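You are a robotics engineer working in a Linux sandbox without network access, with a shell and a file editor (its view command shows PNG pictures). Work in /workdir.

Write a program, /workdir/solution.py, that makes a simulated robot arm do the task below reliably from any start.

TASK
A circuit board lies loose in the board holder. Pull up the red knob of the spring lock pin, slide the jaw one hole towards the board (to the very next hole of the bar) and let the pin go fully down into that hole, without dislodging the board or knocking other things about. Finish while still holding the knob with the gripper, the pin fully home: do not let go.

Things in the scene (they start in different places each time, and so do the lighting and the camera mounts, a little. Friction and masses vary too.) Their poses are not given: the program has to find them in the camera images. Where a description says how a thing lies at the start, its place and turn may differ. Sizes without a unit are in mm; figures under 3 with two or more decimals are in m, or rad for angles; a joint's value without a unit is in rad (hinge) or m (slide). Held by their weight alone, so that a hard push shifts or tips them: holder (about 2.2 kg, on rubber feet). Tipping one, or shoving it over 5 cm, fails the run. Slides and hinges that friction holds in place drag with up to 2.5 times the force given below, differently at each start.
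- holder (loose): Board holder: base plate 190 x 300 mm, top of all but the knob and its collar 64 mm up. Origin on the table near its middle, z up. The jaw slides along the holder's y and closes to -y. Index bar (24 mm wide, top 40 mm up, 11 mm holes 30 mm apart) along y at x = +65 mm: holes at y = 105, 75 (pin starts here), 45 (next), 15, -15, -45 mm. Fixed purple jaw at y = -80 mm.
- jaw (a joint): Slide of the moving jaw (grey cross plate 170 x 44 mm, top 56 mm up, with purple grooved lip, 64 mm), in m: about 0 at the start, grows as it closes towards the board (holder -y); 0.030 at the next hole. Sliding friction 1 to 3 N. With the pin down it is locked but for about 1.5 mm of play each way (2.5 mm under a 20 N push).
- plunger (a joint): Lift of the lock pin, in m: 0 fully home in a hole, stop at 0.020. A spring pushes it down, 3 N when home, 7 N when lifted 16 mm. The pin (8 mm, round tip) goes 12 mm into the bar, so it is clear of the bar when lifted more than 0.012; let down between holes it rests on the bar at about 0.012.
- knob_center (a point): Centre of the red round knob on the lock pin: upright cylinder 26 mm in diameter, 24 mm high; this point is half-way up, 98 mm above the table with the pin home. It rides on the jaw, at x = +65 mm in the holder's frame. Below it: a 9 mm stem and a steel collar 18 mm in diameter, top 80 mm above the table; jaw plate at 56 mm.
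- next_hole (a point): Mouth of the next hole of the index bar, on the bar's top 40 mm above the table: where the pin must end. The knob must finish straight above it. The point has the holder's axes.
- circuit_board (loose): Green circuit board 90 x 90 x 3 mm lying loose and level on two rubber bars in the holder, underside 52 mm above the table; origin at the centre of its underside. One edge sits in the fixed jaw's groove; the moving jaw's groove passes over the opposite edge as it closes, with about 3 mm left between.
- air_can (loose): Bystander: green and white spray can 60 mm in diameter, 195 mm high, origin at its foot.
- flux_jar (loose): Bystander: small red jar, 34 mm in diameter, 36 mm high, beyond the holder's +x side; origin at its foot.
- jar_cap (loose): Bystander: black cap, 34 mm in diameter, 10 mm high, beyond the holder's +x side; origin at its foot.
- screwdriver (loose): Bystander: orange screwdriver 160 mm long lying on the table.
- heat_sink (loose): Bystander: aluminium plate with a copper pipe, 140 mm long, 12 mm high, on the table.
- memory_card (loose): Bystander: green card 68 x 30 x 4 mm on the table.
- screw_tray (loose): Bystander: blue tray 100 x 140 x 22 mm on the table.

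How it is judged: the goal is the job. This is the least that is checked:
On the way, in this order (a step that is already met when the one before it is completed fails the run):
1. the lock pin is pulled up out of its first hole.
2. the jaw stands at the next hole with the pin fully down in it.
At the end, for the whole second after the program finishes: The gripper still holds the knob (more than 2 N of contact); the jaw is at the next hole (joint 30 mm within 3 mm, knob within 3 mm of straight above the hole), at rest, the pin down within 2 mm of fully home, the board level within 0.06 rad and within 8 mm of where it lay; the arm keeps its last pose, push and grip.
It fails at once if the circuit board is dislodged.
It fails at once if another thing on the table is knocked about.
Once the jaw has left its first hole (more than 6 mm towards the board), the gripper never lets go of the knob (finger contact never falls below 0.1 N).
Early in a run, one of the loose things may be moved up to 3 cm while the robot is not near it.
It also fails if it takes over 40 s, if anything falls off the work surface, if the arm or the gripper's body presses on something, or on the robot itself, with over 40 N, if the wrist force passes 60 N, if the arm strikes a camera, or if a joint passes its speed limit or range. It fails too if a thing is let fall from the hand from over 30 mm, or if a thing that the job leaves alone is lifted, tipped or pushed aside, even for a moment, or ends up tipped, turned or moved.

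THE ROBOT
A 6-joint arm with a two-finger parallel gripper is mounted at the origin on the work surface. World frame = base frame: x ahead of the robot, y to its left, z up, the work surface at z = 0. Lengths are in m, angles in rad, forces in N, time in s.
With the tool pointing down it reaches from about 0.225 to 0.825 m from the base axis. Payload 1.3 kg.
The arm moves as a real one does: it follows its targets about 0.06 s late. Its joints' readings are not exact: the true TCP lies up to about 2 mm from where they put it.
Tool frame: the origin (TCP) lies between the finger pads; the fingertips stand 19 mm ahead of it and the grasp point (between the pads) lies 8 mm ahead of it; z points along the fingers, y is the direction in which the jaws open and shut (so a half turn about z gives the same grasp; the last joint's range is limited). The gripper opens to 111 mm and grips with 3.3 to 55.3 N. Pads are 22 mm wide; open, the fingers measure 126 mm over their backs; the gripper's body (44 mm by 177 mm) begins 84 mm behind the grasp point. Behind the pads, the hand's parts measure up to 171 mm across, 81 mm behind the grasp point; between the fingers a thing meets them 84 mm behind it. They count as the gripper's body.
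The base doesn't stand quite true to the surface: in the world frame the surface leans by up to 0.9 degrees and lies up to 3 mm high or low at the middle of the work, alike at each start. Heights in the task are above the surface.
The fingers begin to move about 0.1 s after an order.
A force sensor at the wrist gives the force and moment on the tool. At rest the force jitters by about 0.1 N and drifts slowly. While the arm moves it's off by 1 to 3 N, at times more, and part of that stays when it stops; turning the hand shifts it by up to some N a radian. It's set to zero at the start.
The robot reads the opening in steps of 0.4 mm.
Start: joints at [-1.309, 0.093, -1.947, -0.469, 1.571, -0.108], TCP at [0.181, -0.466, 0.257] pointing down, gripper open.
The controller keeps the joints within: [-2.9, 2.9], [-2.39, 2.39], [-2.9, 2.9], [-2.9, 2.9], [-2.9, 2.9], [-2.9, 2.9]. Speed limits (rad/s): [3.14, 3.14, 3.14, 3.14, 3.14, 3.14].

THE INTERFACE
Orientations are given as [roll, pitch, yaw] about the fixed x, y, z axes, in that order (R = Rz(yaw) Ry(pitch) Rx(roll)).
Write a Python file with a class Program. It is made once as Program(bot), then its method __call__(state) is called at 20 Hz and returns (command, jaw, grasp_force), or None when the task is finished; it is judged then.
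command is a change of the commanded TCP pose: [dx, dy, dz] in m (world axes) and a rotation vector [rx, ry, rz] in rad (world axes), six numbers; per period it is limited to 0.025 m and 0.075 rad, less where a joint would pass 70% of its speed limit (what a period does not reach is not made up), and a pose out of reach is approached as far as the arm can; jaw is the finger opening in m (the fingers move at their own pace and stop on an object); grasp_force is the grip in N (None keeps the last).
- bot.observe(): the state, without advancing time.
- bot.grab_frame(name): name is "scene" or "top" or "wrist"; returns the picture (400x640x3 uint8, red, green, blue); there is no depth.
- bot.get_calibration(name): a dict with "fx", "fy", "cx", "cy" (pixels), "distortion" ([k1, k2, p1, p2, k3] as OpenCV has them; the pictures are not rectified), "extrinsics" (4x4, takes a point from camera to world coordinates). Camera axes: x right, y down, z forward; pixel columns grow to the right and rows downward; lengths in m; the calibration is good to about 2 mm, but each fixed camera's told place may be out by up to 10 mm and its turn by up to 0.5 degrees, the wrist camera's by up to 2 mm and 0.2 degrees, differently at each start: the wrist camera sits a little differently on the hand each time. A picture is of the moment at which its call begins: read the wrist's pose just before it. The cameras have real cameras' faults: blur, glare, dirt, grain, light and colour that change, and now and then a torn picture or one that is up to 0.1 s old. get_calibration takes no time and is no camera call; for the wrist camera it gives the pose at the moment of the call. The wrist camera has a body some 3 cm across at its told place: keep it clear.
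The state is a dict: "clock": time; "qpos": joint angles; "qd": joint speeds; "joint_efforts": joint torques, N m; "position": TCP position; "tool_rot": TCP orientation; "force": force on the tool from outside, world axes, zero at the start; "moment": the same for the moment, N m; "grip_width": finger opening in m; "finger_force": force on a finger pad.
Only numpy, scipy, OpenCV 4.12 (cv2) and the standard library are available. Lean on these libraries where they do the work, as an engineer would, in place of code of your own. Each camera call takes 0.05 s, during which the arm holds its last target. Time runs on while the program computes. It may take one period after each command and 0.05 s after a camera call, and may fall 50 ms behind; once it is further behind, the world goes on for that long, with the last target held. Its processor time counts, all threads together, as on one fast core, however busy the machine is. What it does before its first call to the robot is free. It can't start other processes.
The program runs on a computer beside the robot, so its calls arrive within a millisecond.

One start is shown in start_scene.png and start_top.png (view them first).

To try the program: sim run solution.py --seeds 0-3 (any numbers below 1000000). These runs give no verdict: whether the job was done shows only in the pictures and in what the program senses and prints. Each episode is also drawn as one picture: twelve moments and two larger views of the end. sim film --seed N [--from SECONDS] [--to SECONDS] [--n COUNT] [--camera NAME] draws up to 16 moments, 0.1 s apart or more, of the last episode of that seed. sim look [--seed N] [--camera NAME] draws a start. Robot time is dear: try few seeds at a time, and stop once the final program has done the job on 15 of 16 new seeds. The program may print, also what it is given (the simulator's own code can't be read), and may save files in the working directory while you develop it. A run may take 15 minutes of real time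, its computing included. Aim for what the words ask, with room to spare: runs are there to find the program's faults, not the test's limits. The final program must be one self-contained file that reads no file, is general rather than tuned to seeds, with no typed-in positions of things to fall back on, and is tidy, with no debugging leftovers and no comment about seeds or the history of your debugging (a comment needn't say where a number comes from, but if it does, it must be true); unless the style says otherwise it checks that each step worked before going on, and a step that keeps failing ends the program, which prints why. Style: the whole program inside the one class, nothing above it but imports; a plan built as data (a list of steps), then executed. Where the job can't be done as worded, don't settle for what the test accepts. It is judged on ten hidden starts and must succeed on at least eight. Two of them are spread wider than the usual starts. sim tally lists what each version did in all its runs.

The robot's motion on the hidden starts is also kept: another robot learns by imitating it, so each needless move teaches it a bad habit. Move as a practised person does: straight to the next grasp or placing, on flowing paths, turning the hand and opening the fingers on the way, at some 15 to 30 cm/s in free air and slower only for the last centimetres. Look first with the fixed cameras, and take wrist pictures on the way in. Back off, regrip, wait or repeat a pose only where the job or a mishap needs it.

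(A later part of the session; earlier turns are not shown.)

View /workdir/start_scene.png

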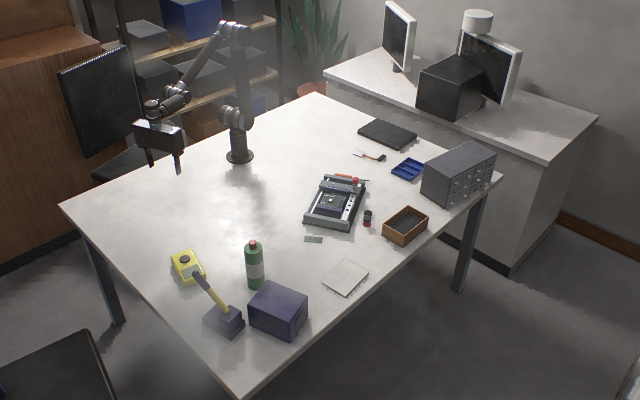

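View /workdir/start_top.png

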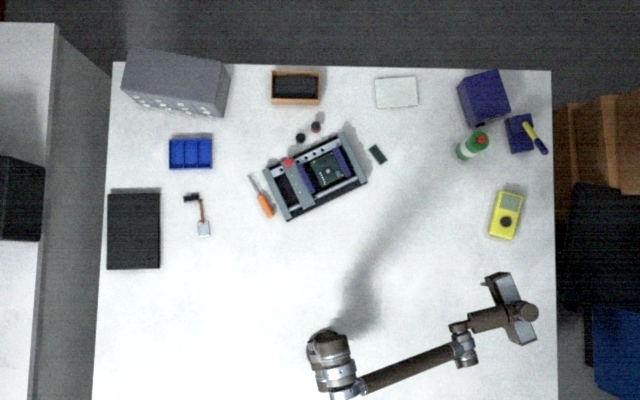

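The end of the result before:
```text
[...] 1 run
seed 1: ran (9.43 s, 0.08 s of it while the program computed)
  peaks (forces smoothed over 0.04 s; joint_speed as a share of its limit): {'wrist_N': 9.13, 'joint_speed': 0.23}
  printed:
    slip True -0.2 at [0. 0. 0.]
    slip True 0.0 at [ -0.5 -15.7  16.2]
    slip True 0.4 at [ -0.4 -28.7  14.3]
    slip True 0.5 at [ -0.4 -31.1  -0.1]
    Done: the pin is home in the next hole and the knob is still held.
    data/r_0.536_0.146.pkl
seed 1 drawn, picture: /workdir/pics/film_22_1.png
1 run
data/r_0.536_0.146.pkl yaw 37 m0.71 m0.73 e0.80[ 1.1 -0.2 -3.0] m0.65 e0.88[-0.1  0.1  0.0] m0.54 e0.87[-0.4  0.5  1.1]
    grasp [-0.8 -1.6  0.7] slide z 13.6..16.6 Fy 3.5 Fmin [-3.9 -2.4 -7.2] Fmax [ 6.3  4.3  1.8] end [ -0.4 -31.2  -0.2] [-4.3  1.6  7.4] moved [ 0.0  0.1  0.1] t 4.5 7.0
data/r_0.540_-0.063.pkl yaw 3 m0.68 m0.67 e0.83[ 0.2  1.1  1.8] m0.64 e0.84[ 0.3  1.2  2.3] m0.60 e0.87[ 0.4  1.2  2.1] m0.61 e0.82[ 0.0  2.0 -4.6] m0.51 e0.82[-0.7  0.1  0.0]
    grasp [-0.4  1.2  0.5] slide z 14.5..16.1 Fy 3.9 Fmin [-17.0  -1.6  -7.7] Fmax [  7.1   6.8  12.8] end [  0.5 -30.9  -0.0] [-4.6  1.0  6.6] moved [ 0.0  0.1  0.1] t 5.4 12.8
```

```bash
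cd /workdir; awk 'length>120' solution.py; grep -n "note\|seed" solution.py; sim run solution.py --seeds 100-107
```

```text
seed 100: ran (8.2 s, 0.1 s of it while the program computed)
  peaks (forces smoothed over 0.04 s; joint_speed as a share of its limit): {'wrist_N': 9.07, 'joint_speed': 0.22}
  printed:
    Done: the pin is home in the next hole and the knob is still held.
seed 101: ran (8.11 s, 0.11 s of it while the program computed)
  peaks (forces smoothed over 0.04 s; joint_speed as a share of its limit): {'wrist_N': 9.26, 'joint_speed': 0.2}
  printed:
    Done: the pin is home in the next hole and the knob is still held.
seed 102: ran (8.04 s, 0.09 s of it while the program computed)
  peaks (forces smoothed over 0.04 s; joint_speed as a share of its limit): {'wrist_N': 9.09, 'joint_speed': 0.21}
  printed:
    Done: the pin is home in the next hole and the knob is still held.
seed 103: ran (7.9 s, 0.1 s of it while the program computed)
  peaks (forces smoothed over 0.04 s; joint_speed as a share of its limit): {'wrist_N': 9.28, 'joint_speed': 0.2}
  printed:
    Done: the pin is home in the next hole and the knob is still held.
seed 104: ran (7.58 s, 0.08 s of it while the program computed)
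  peaks (forces smoothed over 0.04 s; joint_speed as a share of its limit): {'wrist_N': 8.81, 'joint_speed': 0.24}
  printed:
    Done: the pin is home in the next hole and the knob is still held.
seed 105: ran (8.44 s, 0.09 s of it while the program computed)
  peaks (forces smoothed over 0.04 s; joint_speed as a share of its limit): {'wrist_N': 9.55, 'joint_speed': 0.23}
  printed:
    Done: the pin is home in the next hole and the knob is still held.
seed 106: ran (8.32 s, 0.17 s of it while the program computed)
  peaks (forces smoothed over 0.04 s; joint_speed as a share of its limit): {'wrist_N': 9.74, 'joint_speed': 0.19}
  printed:
    Done: the pin is home in the next hole and the knob is still held.
seed 107: ran (7.95 s, 0.1 s of it while the program computed)
  peaks (forces smoothed over 0.04 s; joint_speed as a share of its limit): {'wrist_N': 9.09, 'joint_speed': 0.31}
  printed:
    Done: the pin is home in the next hole and the knob is still held.
seed 100 drawn, picture: /workdir/pics/film_30_100.png
seed 101 drawn, picture: /workdir/pics/film_30_101.png
seed 102 drawn, picture: /workdir/pics/film_30_102.png
seed 103 drawn, picture: /workdir/pics/film_30_103.png
seed 104 drawn, picture: /workdir/pics/film_30_104.png
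seed 105 drawn, picture: /workdir/pics/film_30_105.png
seed 106 drawn, picture: /workdir/pics/film_30_106.png
seed 107 drawn, picture: /workdir/pics/film_30_107.png
8 run
```

```bash
cd /workdir; sim run solution.py --seeds 108-115; python3 -c "
import cv2,glob,numpy as np
F=[glob.glob(f'pics/film_*_{s}.png')[0] for s in range(100,116)]
I=[cv2.imread(f) for f in F]
W=[i[800:1110,100:600] for i in I]; T=[i[730:1040,680:1180] for i in I]
for n,A in(('m',W),('m2',T)): cv2.imwrite(n+'.png',np.vstack([np.hstack(A[k:k+4]) for k in range(0,16,4)]))"; sim tally
```

View /workdir/m.png

View /workdir/m2.png

```text
seed 108: ran (7.79 s, 0.09 s of it while the program computed)
  peaks (forces smoothed over 0.04 s; joint_speed as a share of its limit): {'wrist_N': 9.0, 'joint_speed': 0.25}
  printed:
    Done: the pin is home in the next hole and the knob is still held.
seed 109: ran (8.09 s, 0.09 s of it while the program computed)
  peaks (forces smoothed over 0.04 s; joint_speed as a share of its limit): {'wrist_N': 8.98, 'joint_speed': 0.29}
  printed:
    Done: the pin is home in the next hole and the knob is still held.
seed 110: ran (8.15 s, 0.1 s of it while the program computed)
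  peaks (forces smoothed over 0.04 s; joint_speed as a share of its limit): {'wrist_N': 9.28, 'joint_speed': 0.23}
  printed:
    Done: the pin is home in the next hole and the knob is still held.
seed 111: ran (8.03 s, 0.18 s of it while the program computed)
  peaks (forces smoothed over 0.04 s; joint_speed as a share of its limit): {'wrist_N': 9.72, 'joint_speed': 0.19}
  printed:
    Done: the pin is home in the next hole and the knob is still held.
seed 112: ran (8.32 s, 0.07 s of it while the program computed)
  peaks (forces smoothed over 0.04 s; joint_speed as a share of its limit): {'wrist_N': 8.79, 'joint_speed': 0.21}
  printed:
    Done: the pin is home in the next hole and the knob is still held.
seed 113: ran (7.32 s, 0.07 s of it while the program computed)
  peaks (forces smoothed over 0.04 s; joint_speed as a share of its limit): {'wrist_N': 9.2, 'joint_speed': 0.23}
  printed:
    Done: the pin is home in the next hole and the knob is still held.
seed 114: ran (7.34 s, 0.19 s of it while the program computed)
  peaks (forces smoothed over 0.04 s; joint_speed as a share of its limit): {'wrist_N': 8.85, 'joint_speed': 0.34}
  printed:
    Done: the pin is home in the next hole and the knob is still held.
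seed 115: ran (8.18 s, 0.08 s of it while the program computed)
  peaks (forces smoothed over 0.04 s; joint_speed as a share of its limit): {'wrist_N': 9.44, 'joint_speed': 0.2}
  printed:
    Done: the pin is home in the next hole and the knob is still held.
seed 108 drawn, picture: /workdir/pics/film_38_108.png
seed 109 drawn, picture: /workdir/pics/film_38_109.png
seed 110 drawn, picture: /workdir/pics/film_38_110.png
seed 111 drawn, picture: /workdir/pics/film_38_111.png
seed 112 drawn, picture: /workdir/pics/film_38_112.png
seed 113 drawn, picture: /workdir/pics/film_38_113.png
seed 114 drawn, picture: /workdir/pics/film_38_114.png
seed 115 drawn, picture: /workdir/pics/film_38_115.png
8 run
version 1, probe0.py: 2 runs, on seeds 0-1; peak wrist force 2 N, highest fall 0 mm, largest shift of a thing to be left alone 0 mm
version 2, probe1.py: 1 runs, on seeds 0; peak wrist force 2 N, highest fall 0 mm, largest shift of a thing to be left alone 0 mm
version 3, dev.py: 1 runs, on seeds 0; peak wrist force 10 N, highest fall 0 mm, largest shift of a thing to be left alone 0 mm
version 4, dev.py: 2 runs, on seeds 0-1; peak wrist force 15 N, highest fall 0 mm, largest shift of a thing to be left alone 26 mm
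version 5, probe2.py: 1 runs, on seeds 0; peak wrist force 10 N, highest fall 0 mm, largest shift of a thing to be left alone 2 mm
version 6, dev.py: 2 runs, on seeds 0-1; peak wrist force 10 N, highest fall 0 mm, largest shift of a thing to be left alone 7 mm
version 7, dev.py: 2 runs, on seeds 0-1; peak wrist force 10 N, highest fall 0 mm, largest shift of a thing to be left alone 2 mm
version 8, dev.py: 4 runs, on seeds 2-5; peak wrist force 10 N, highest fall 0 mm, largest shift of a thing to be left alone 0 mm
version 9, dev.py: 5 runs, on seeds 8,18,21,39,46; peak wrist force 10 N, highest fall 0 mm, largest shift of a thing to be left alone 1 mm
version 10, fault.py: 1 runs, on seeds 6; peak wrist force 21 N, highest fall 0 mm, largest shift of a thing to be left alone 0 mm
version 11, dev.py: 1 runs, on seeds 1; peak wrist force 9 N, highest fall 0 mm, largest shift of a thing to be left alone 1 mm
version 12, solution.py as it stands: 16 runs, on seeds 100-115; peak wrist force 10 N, highest fall 0 mm, largest shift of a thing to be left alone 7 mm
```

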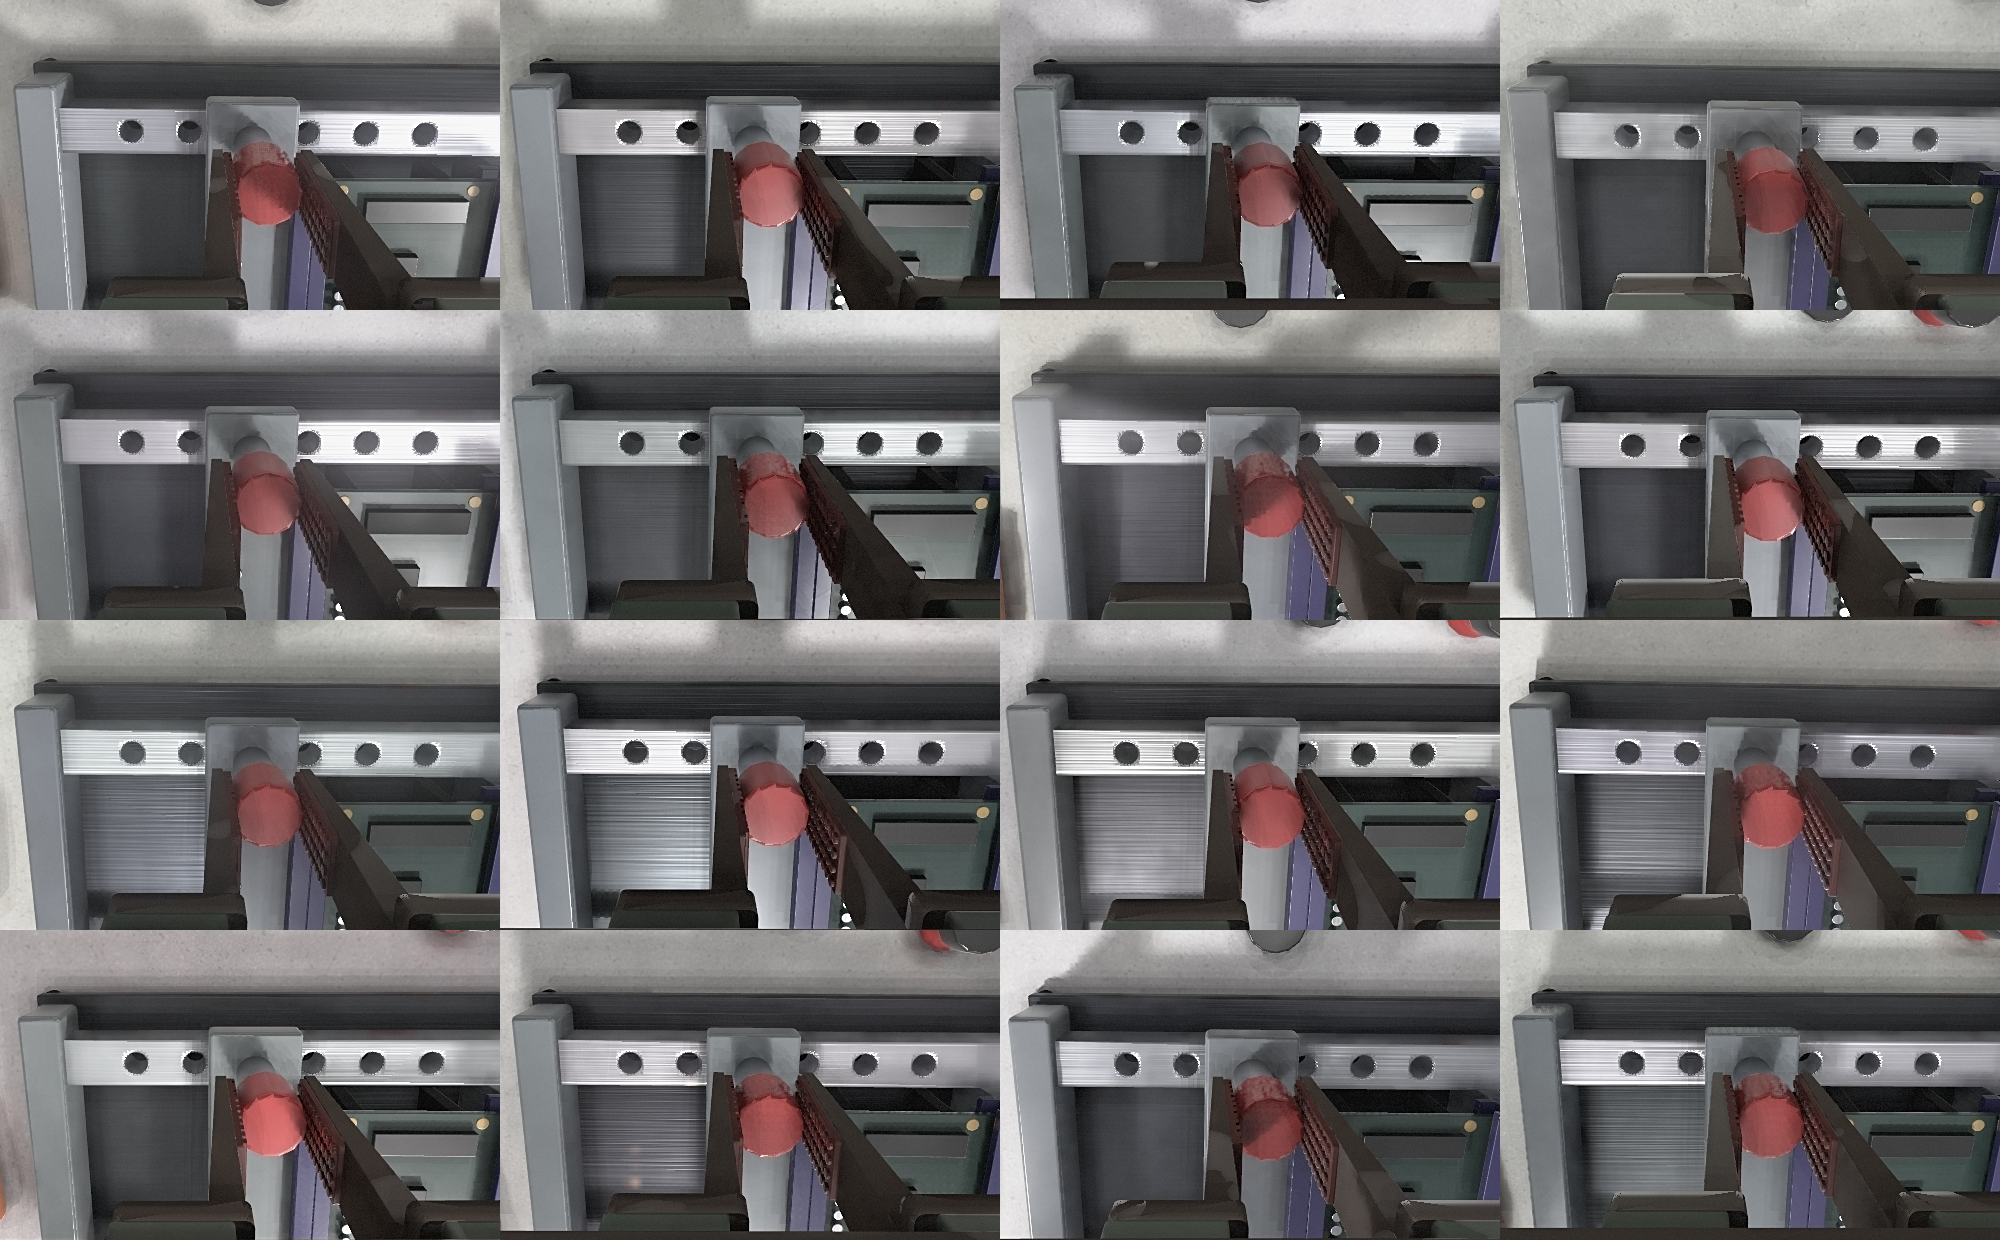

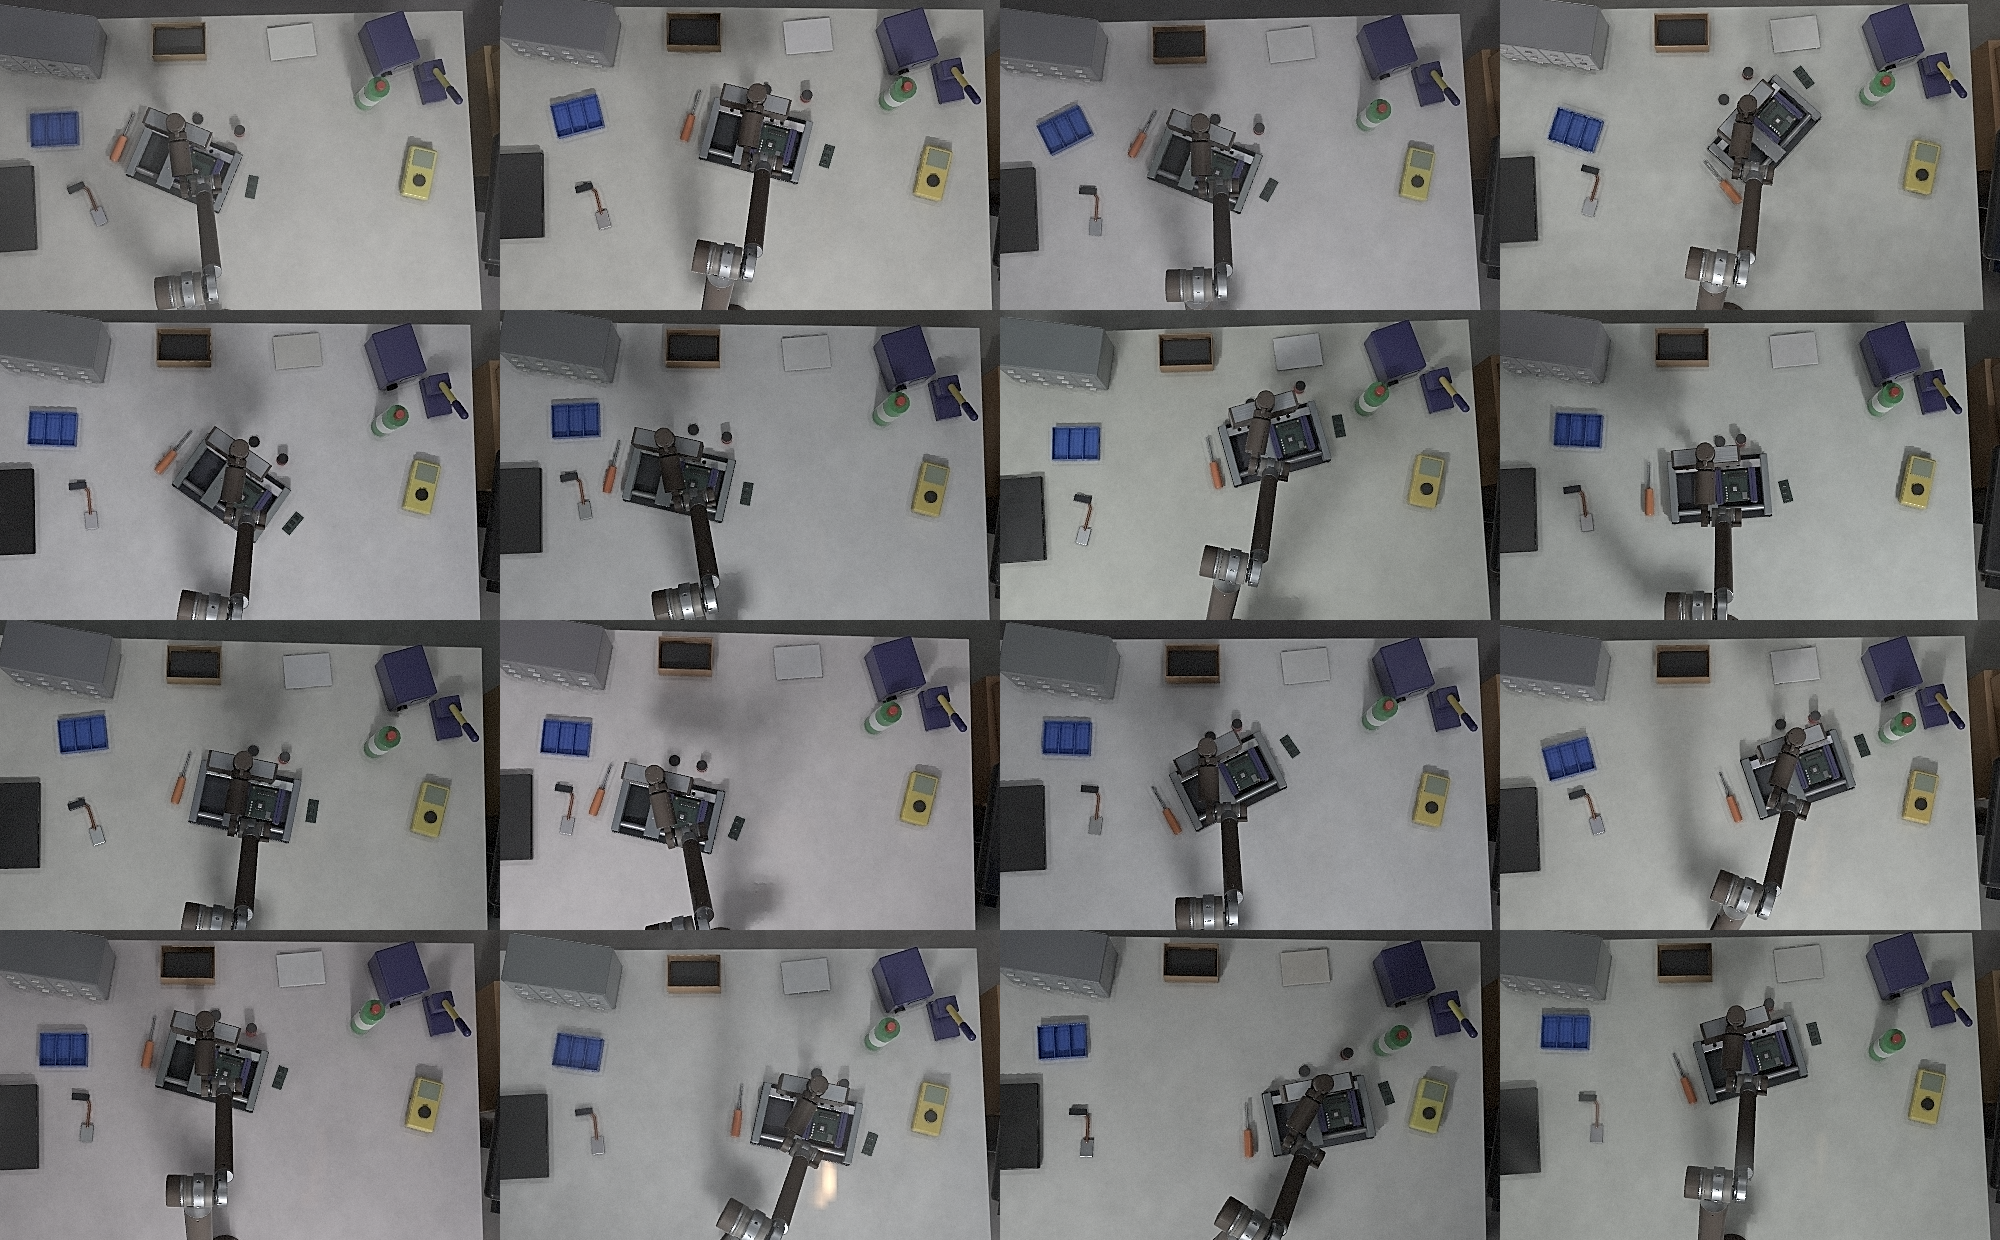

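```bash
cd /workdir; for s in $(seq 100 115); do sim film --seed $s --from 0 --to 7.3 --n 4 --camera top; done > fl.txt; head -3 fl.txt; python3 -c "
import cv2;print(cv2.imread(open('fl.txt').read().split()[1]).shape)"; cp $(head -1 fl.txt | cut -d' ' -f2) m.png
```

View /workdir/m.png

```text
picture: /workdir/pics/part_1_100.png
picture: /workdir/pics/part_2_101.png
picture: /workdir/pics/part_3_102.png
(900, 1200, 3)
```

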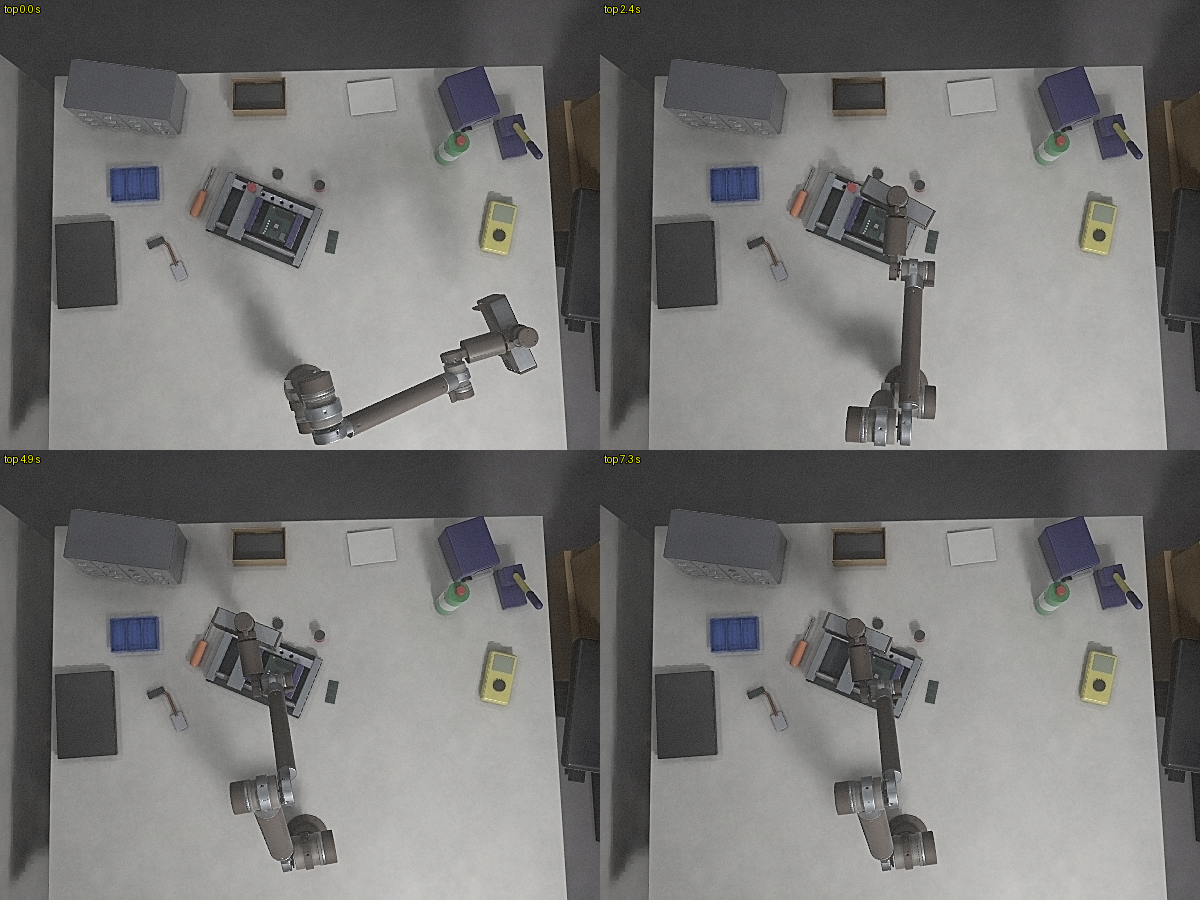

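```bash
cd /workdir; python3 -c "
import cv2,numpy as np
o=[]
for l in open('fl.txt'):
    I=cv2.imread(l.split()[1],0); a,b=I[:450,:600],I[450:,600:]
    v=cv2.resize(np.dstack([a,a,b])[100:310,160:490],None,fx=1.5,fy=1.5,interpolation=cv2.INTER_CUBIC); cv2.putText(v,l.strip()[-7:-4],(5,20),0,.7,(0,255,255),2); o.append(v)
cv2.imwrite('m.png',np.vstack([np.hstack(o[k:k+4]) for k in range(0,16,4)]))"
```

View /workdir/m.png

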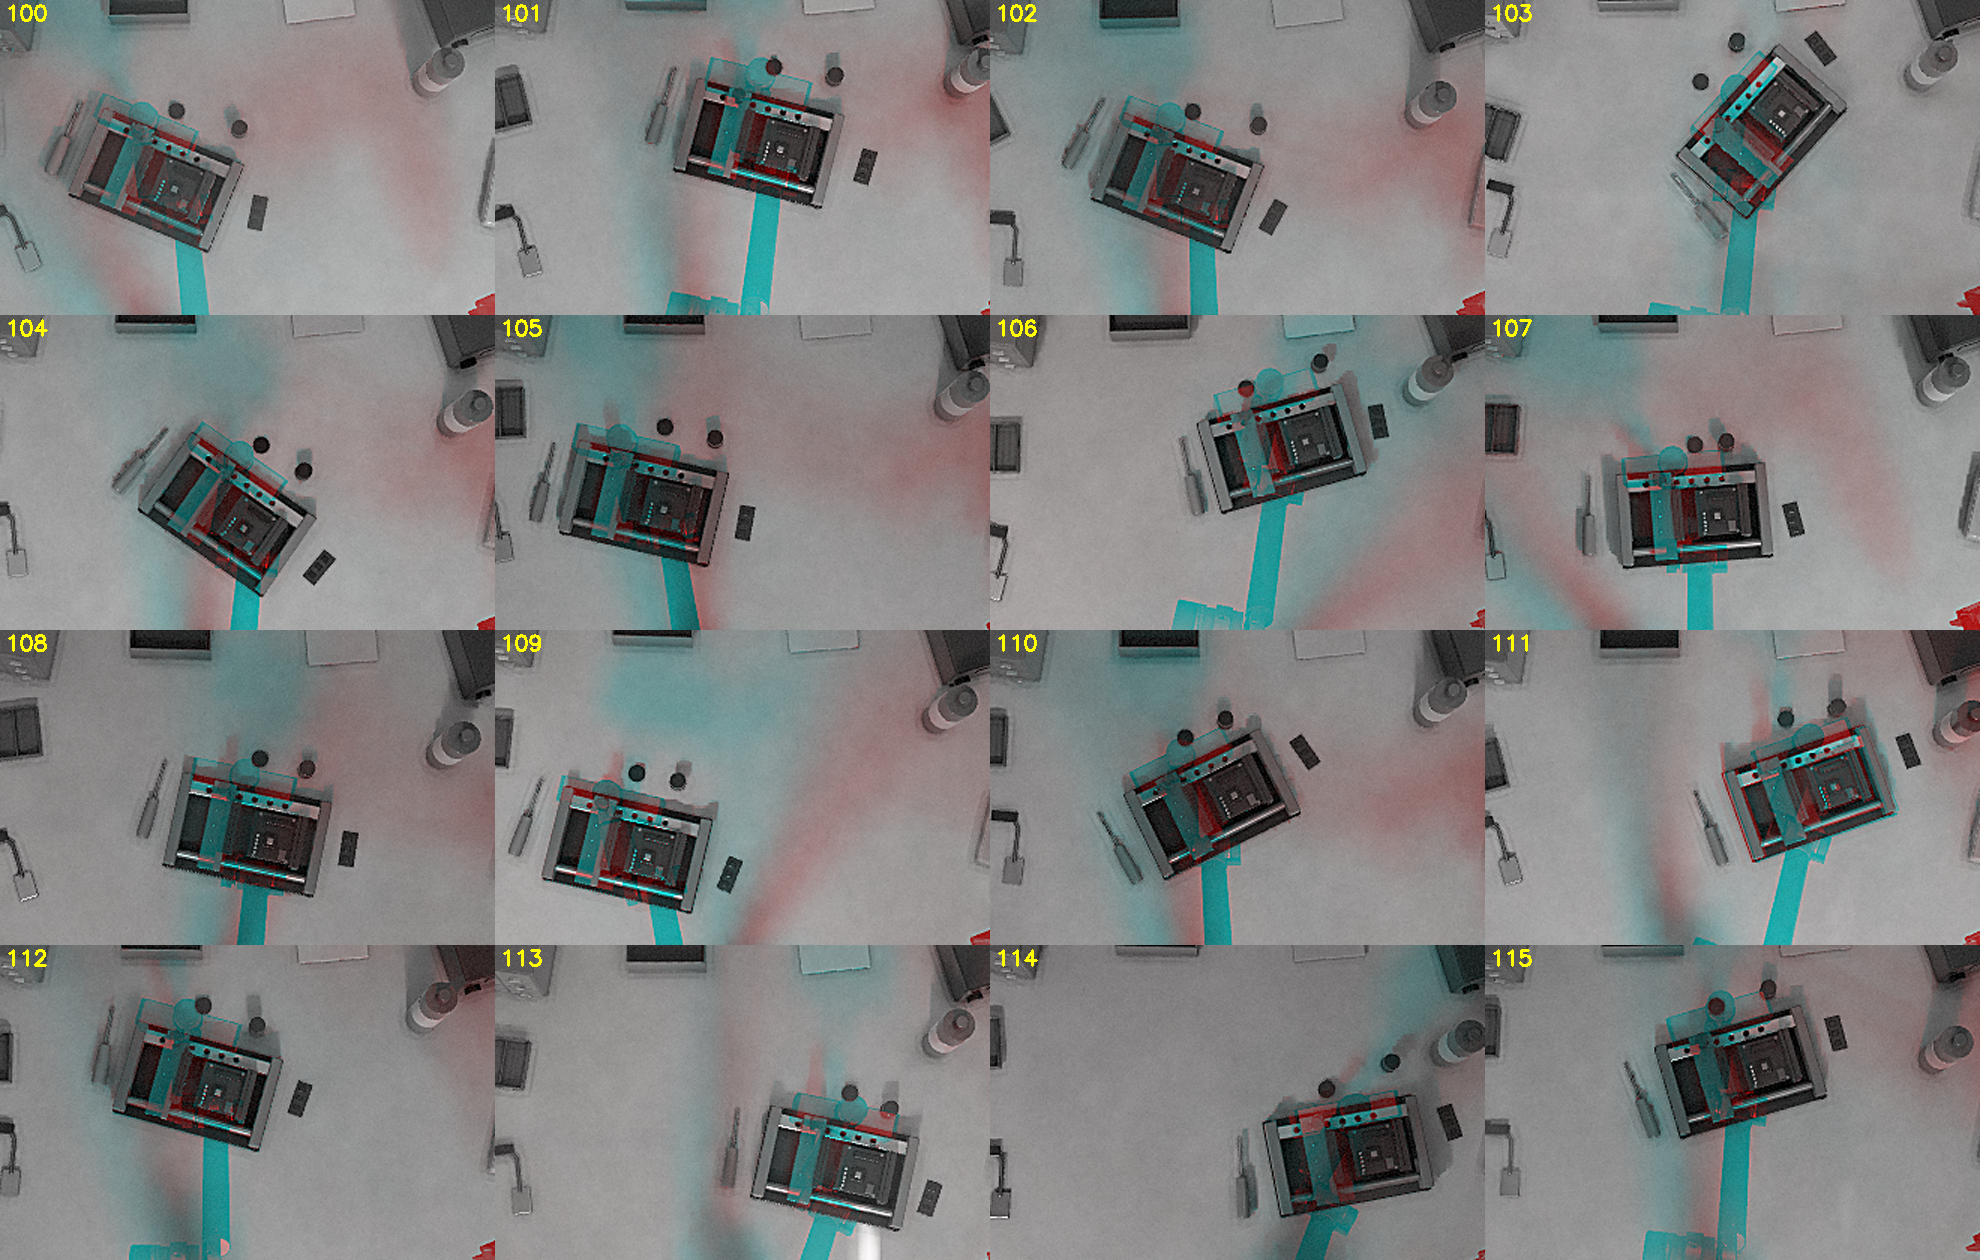

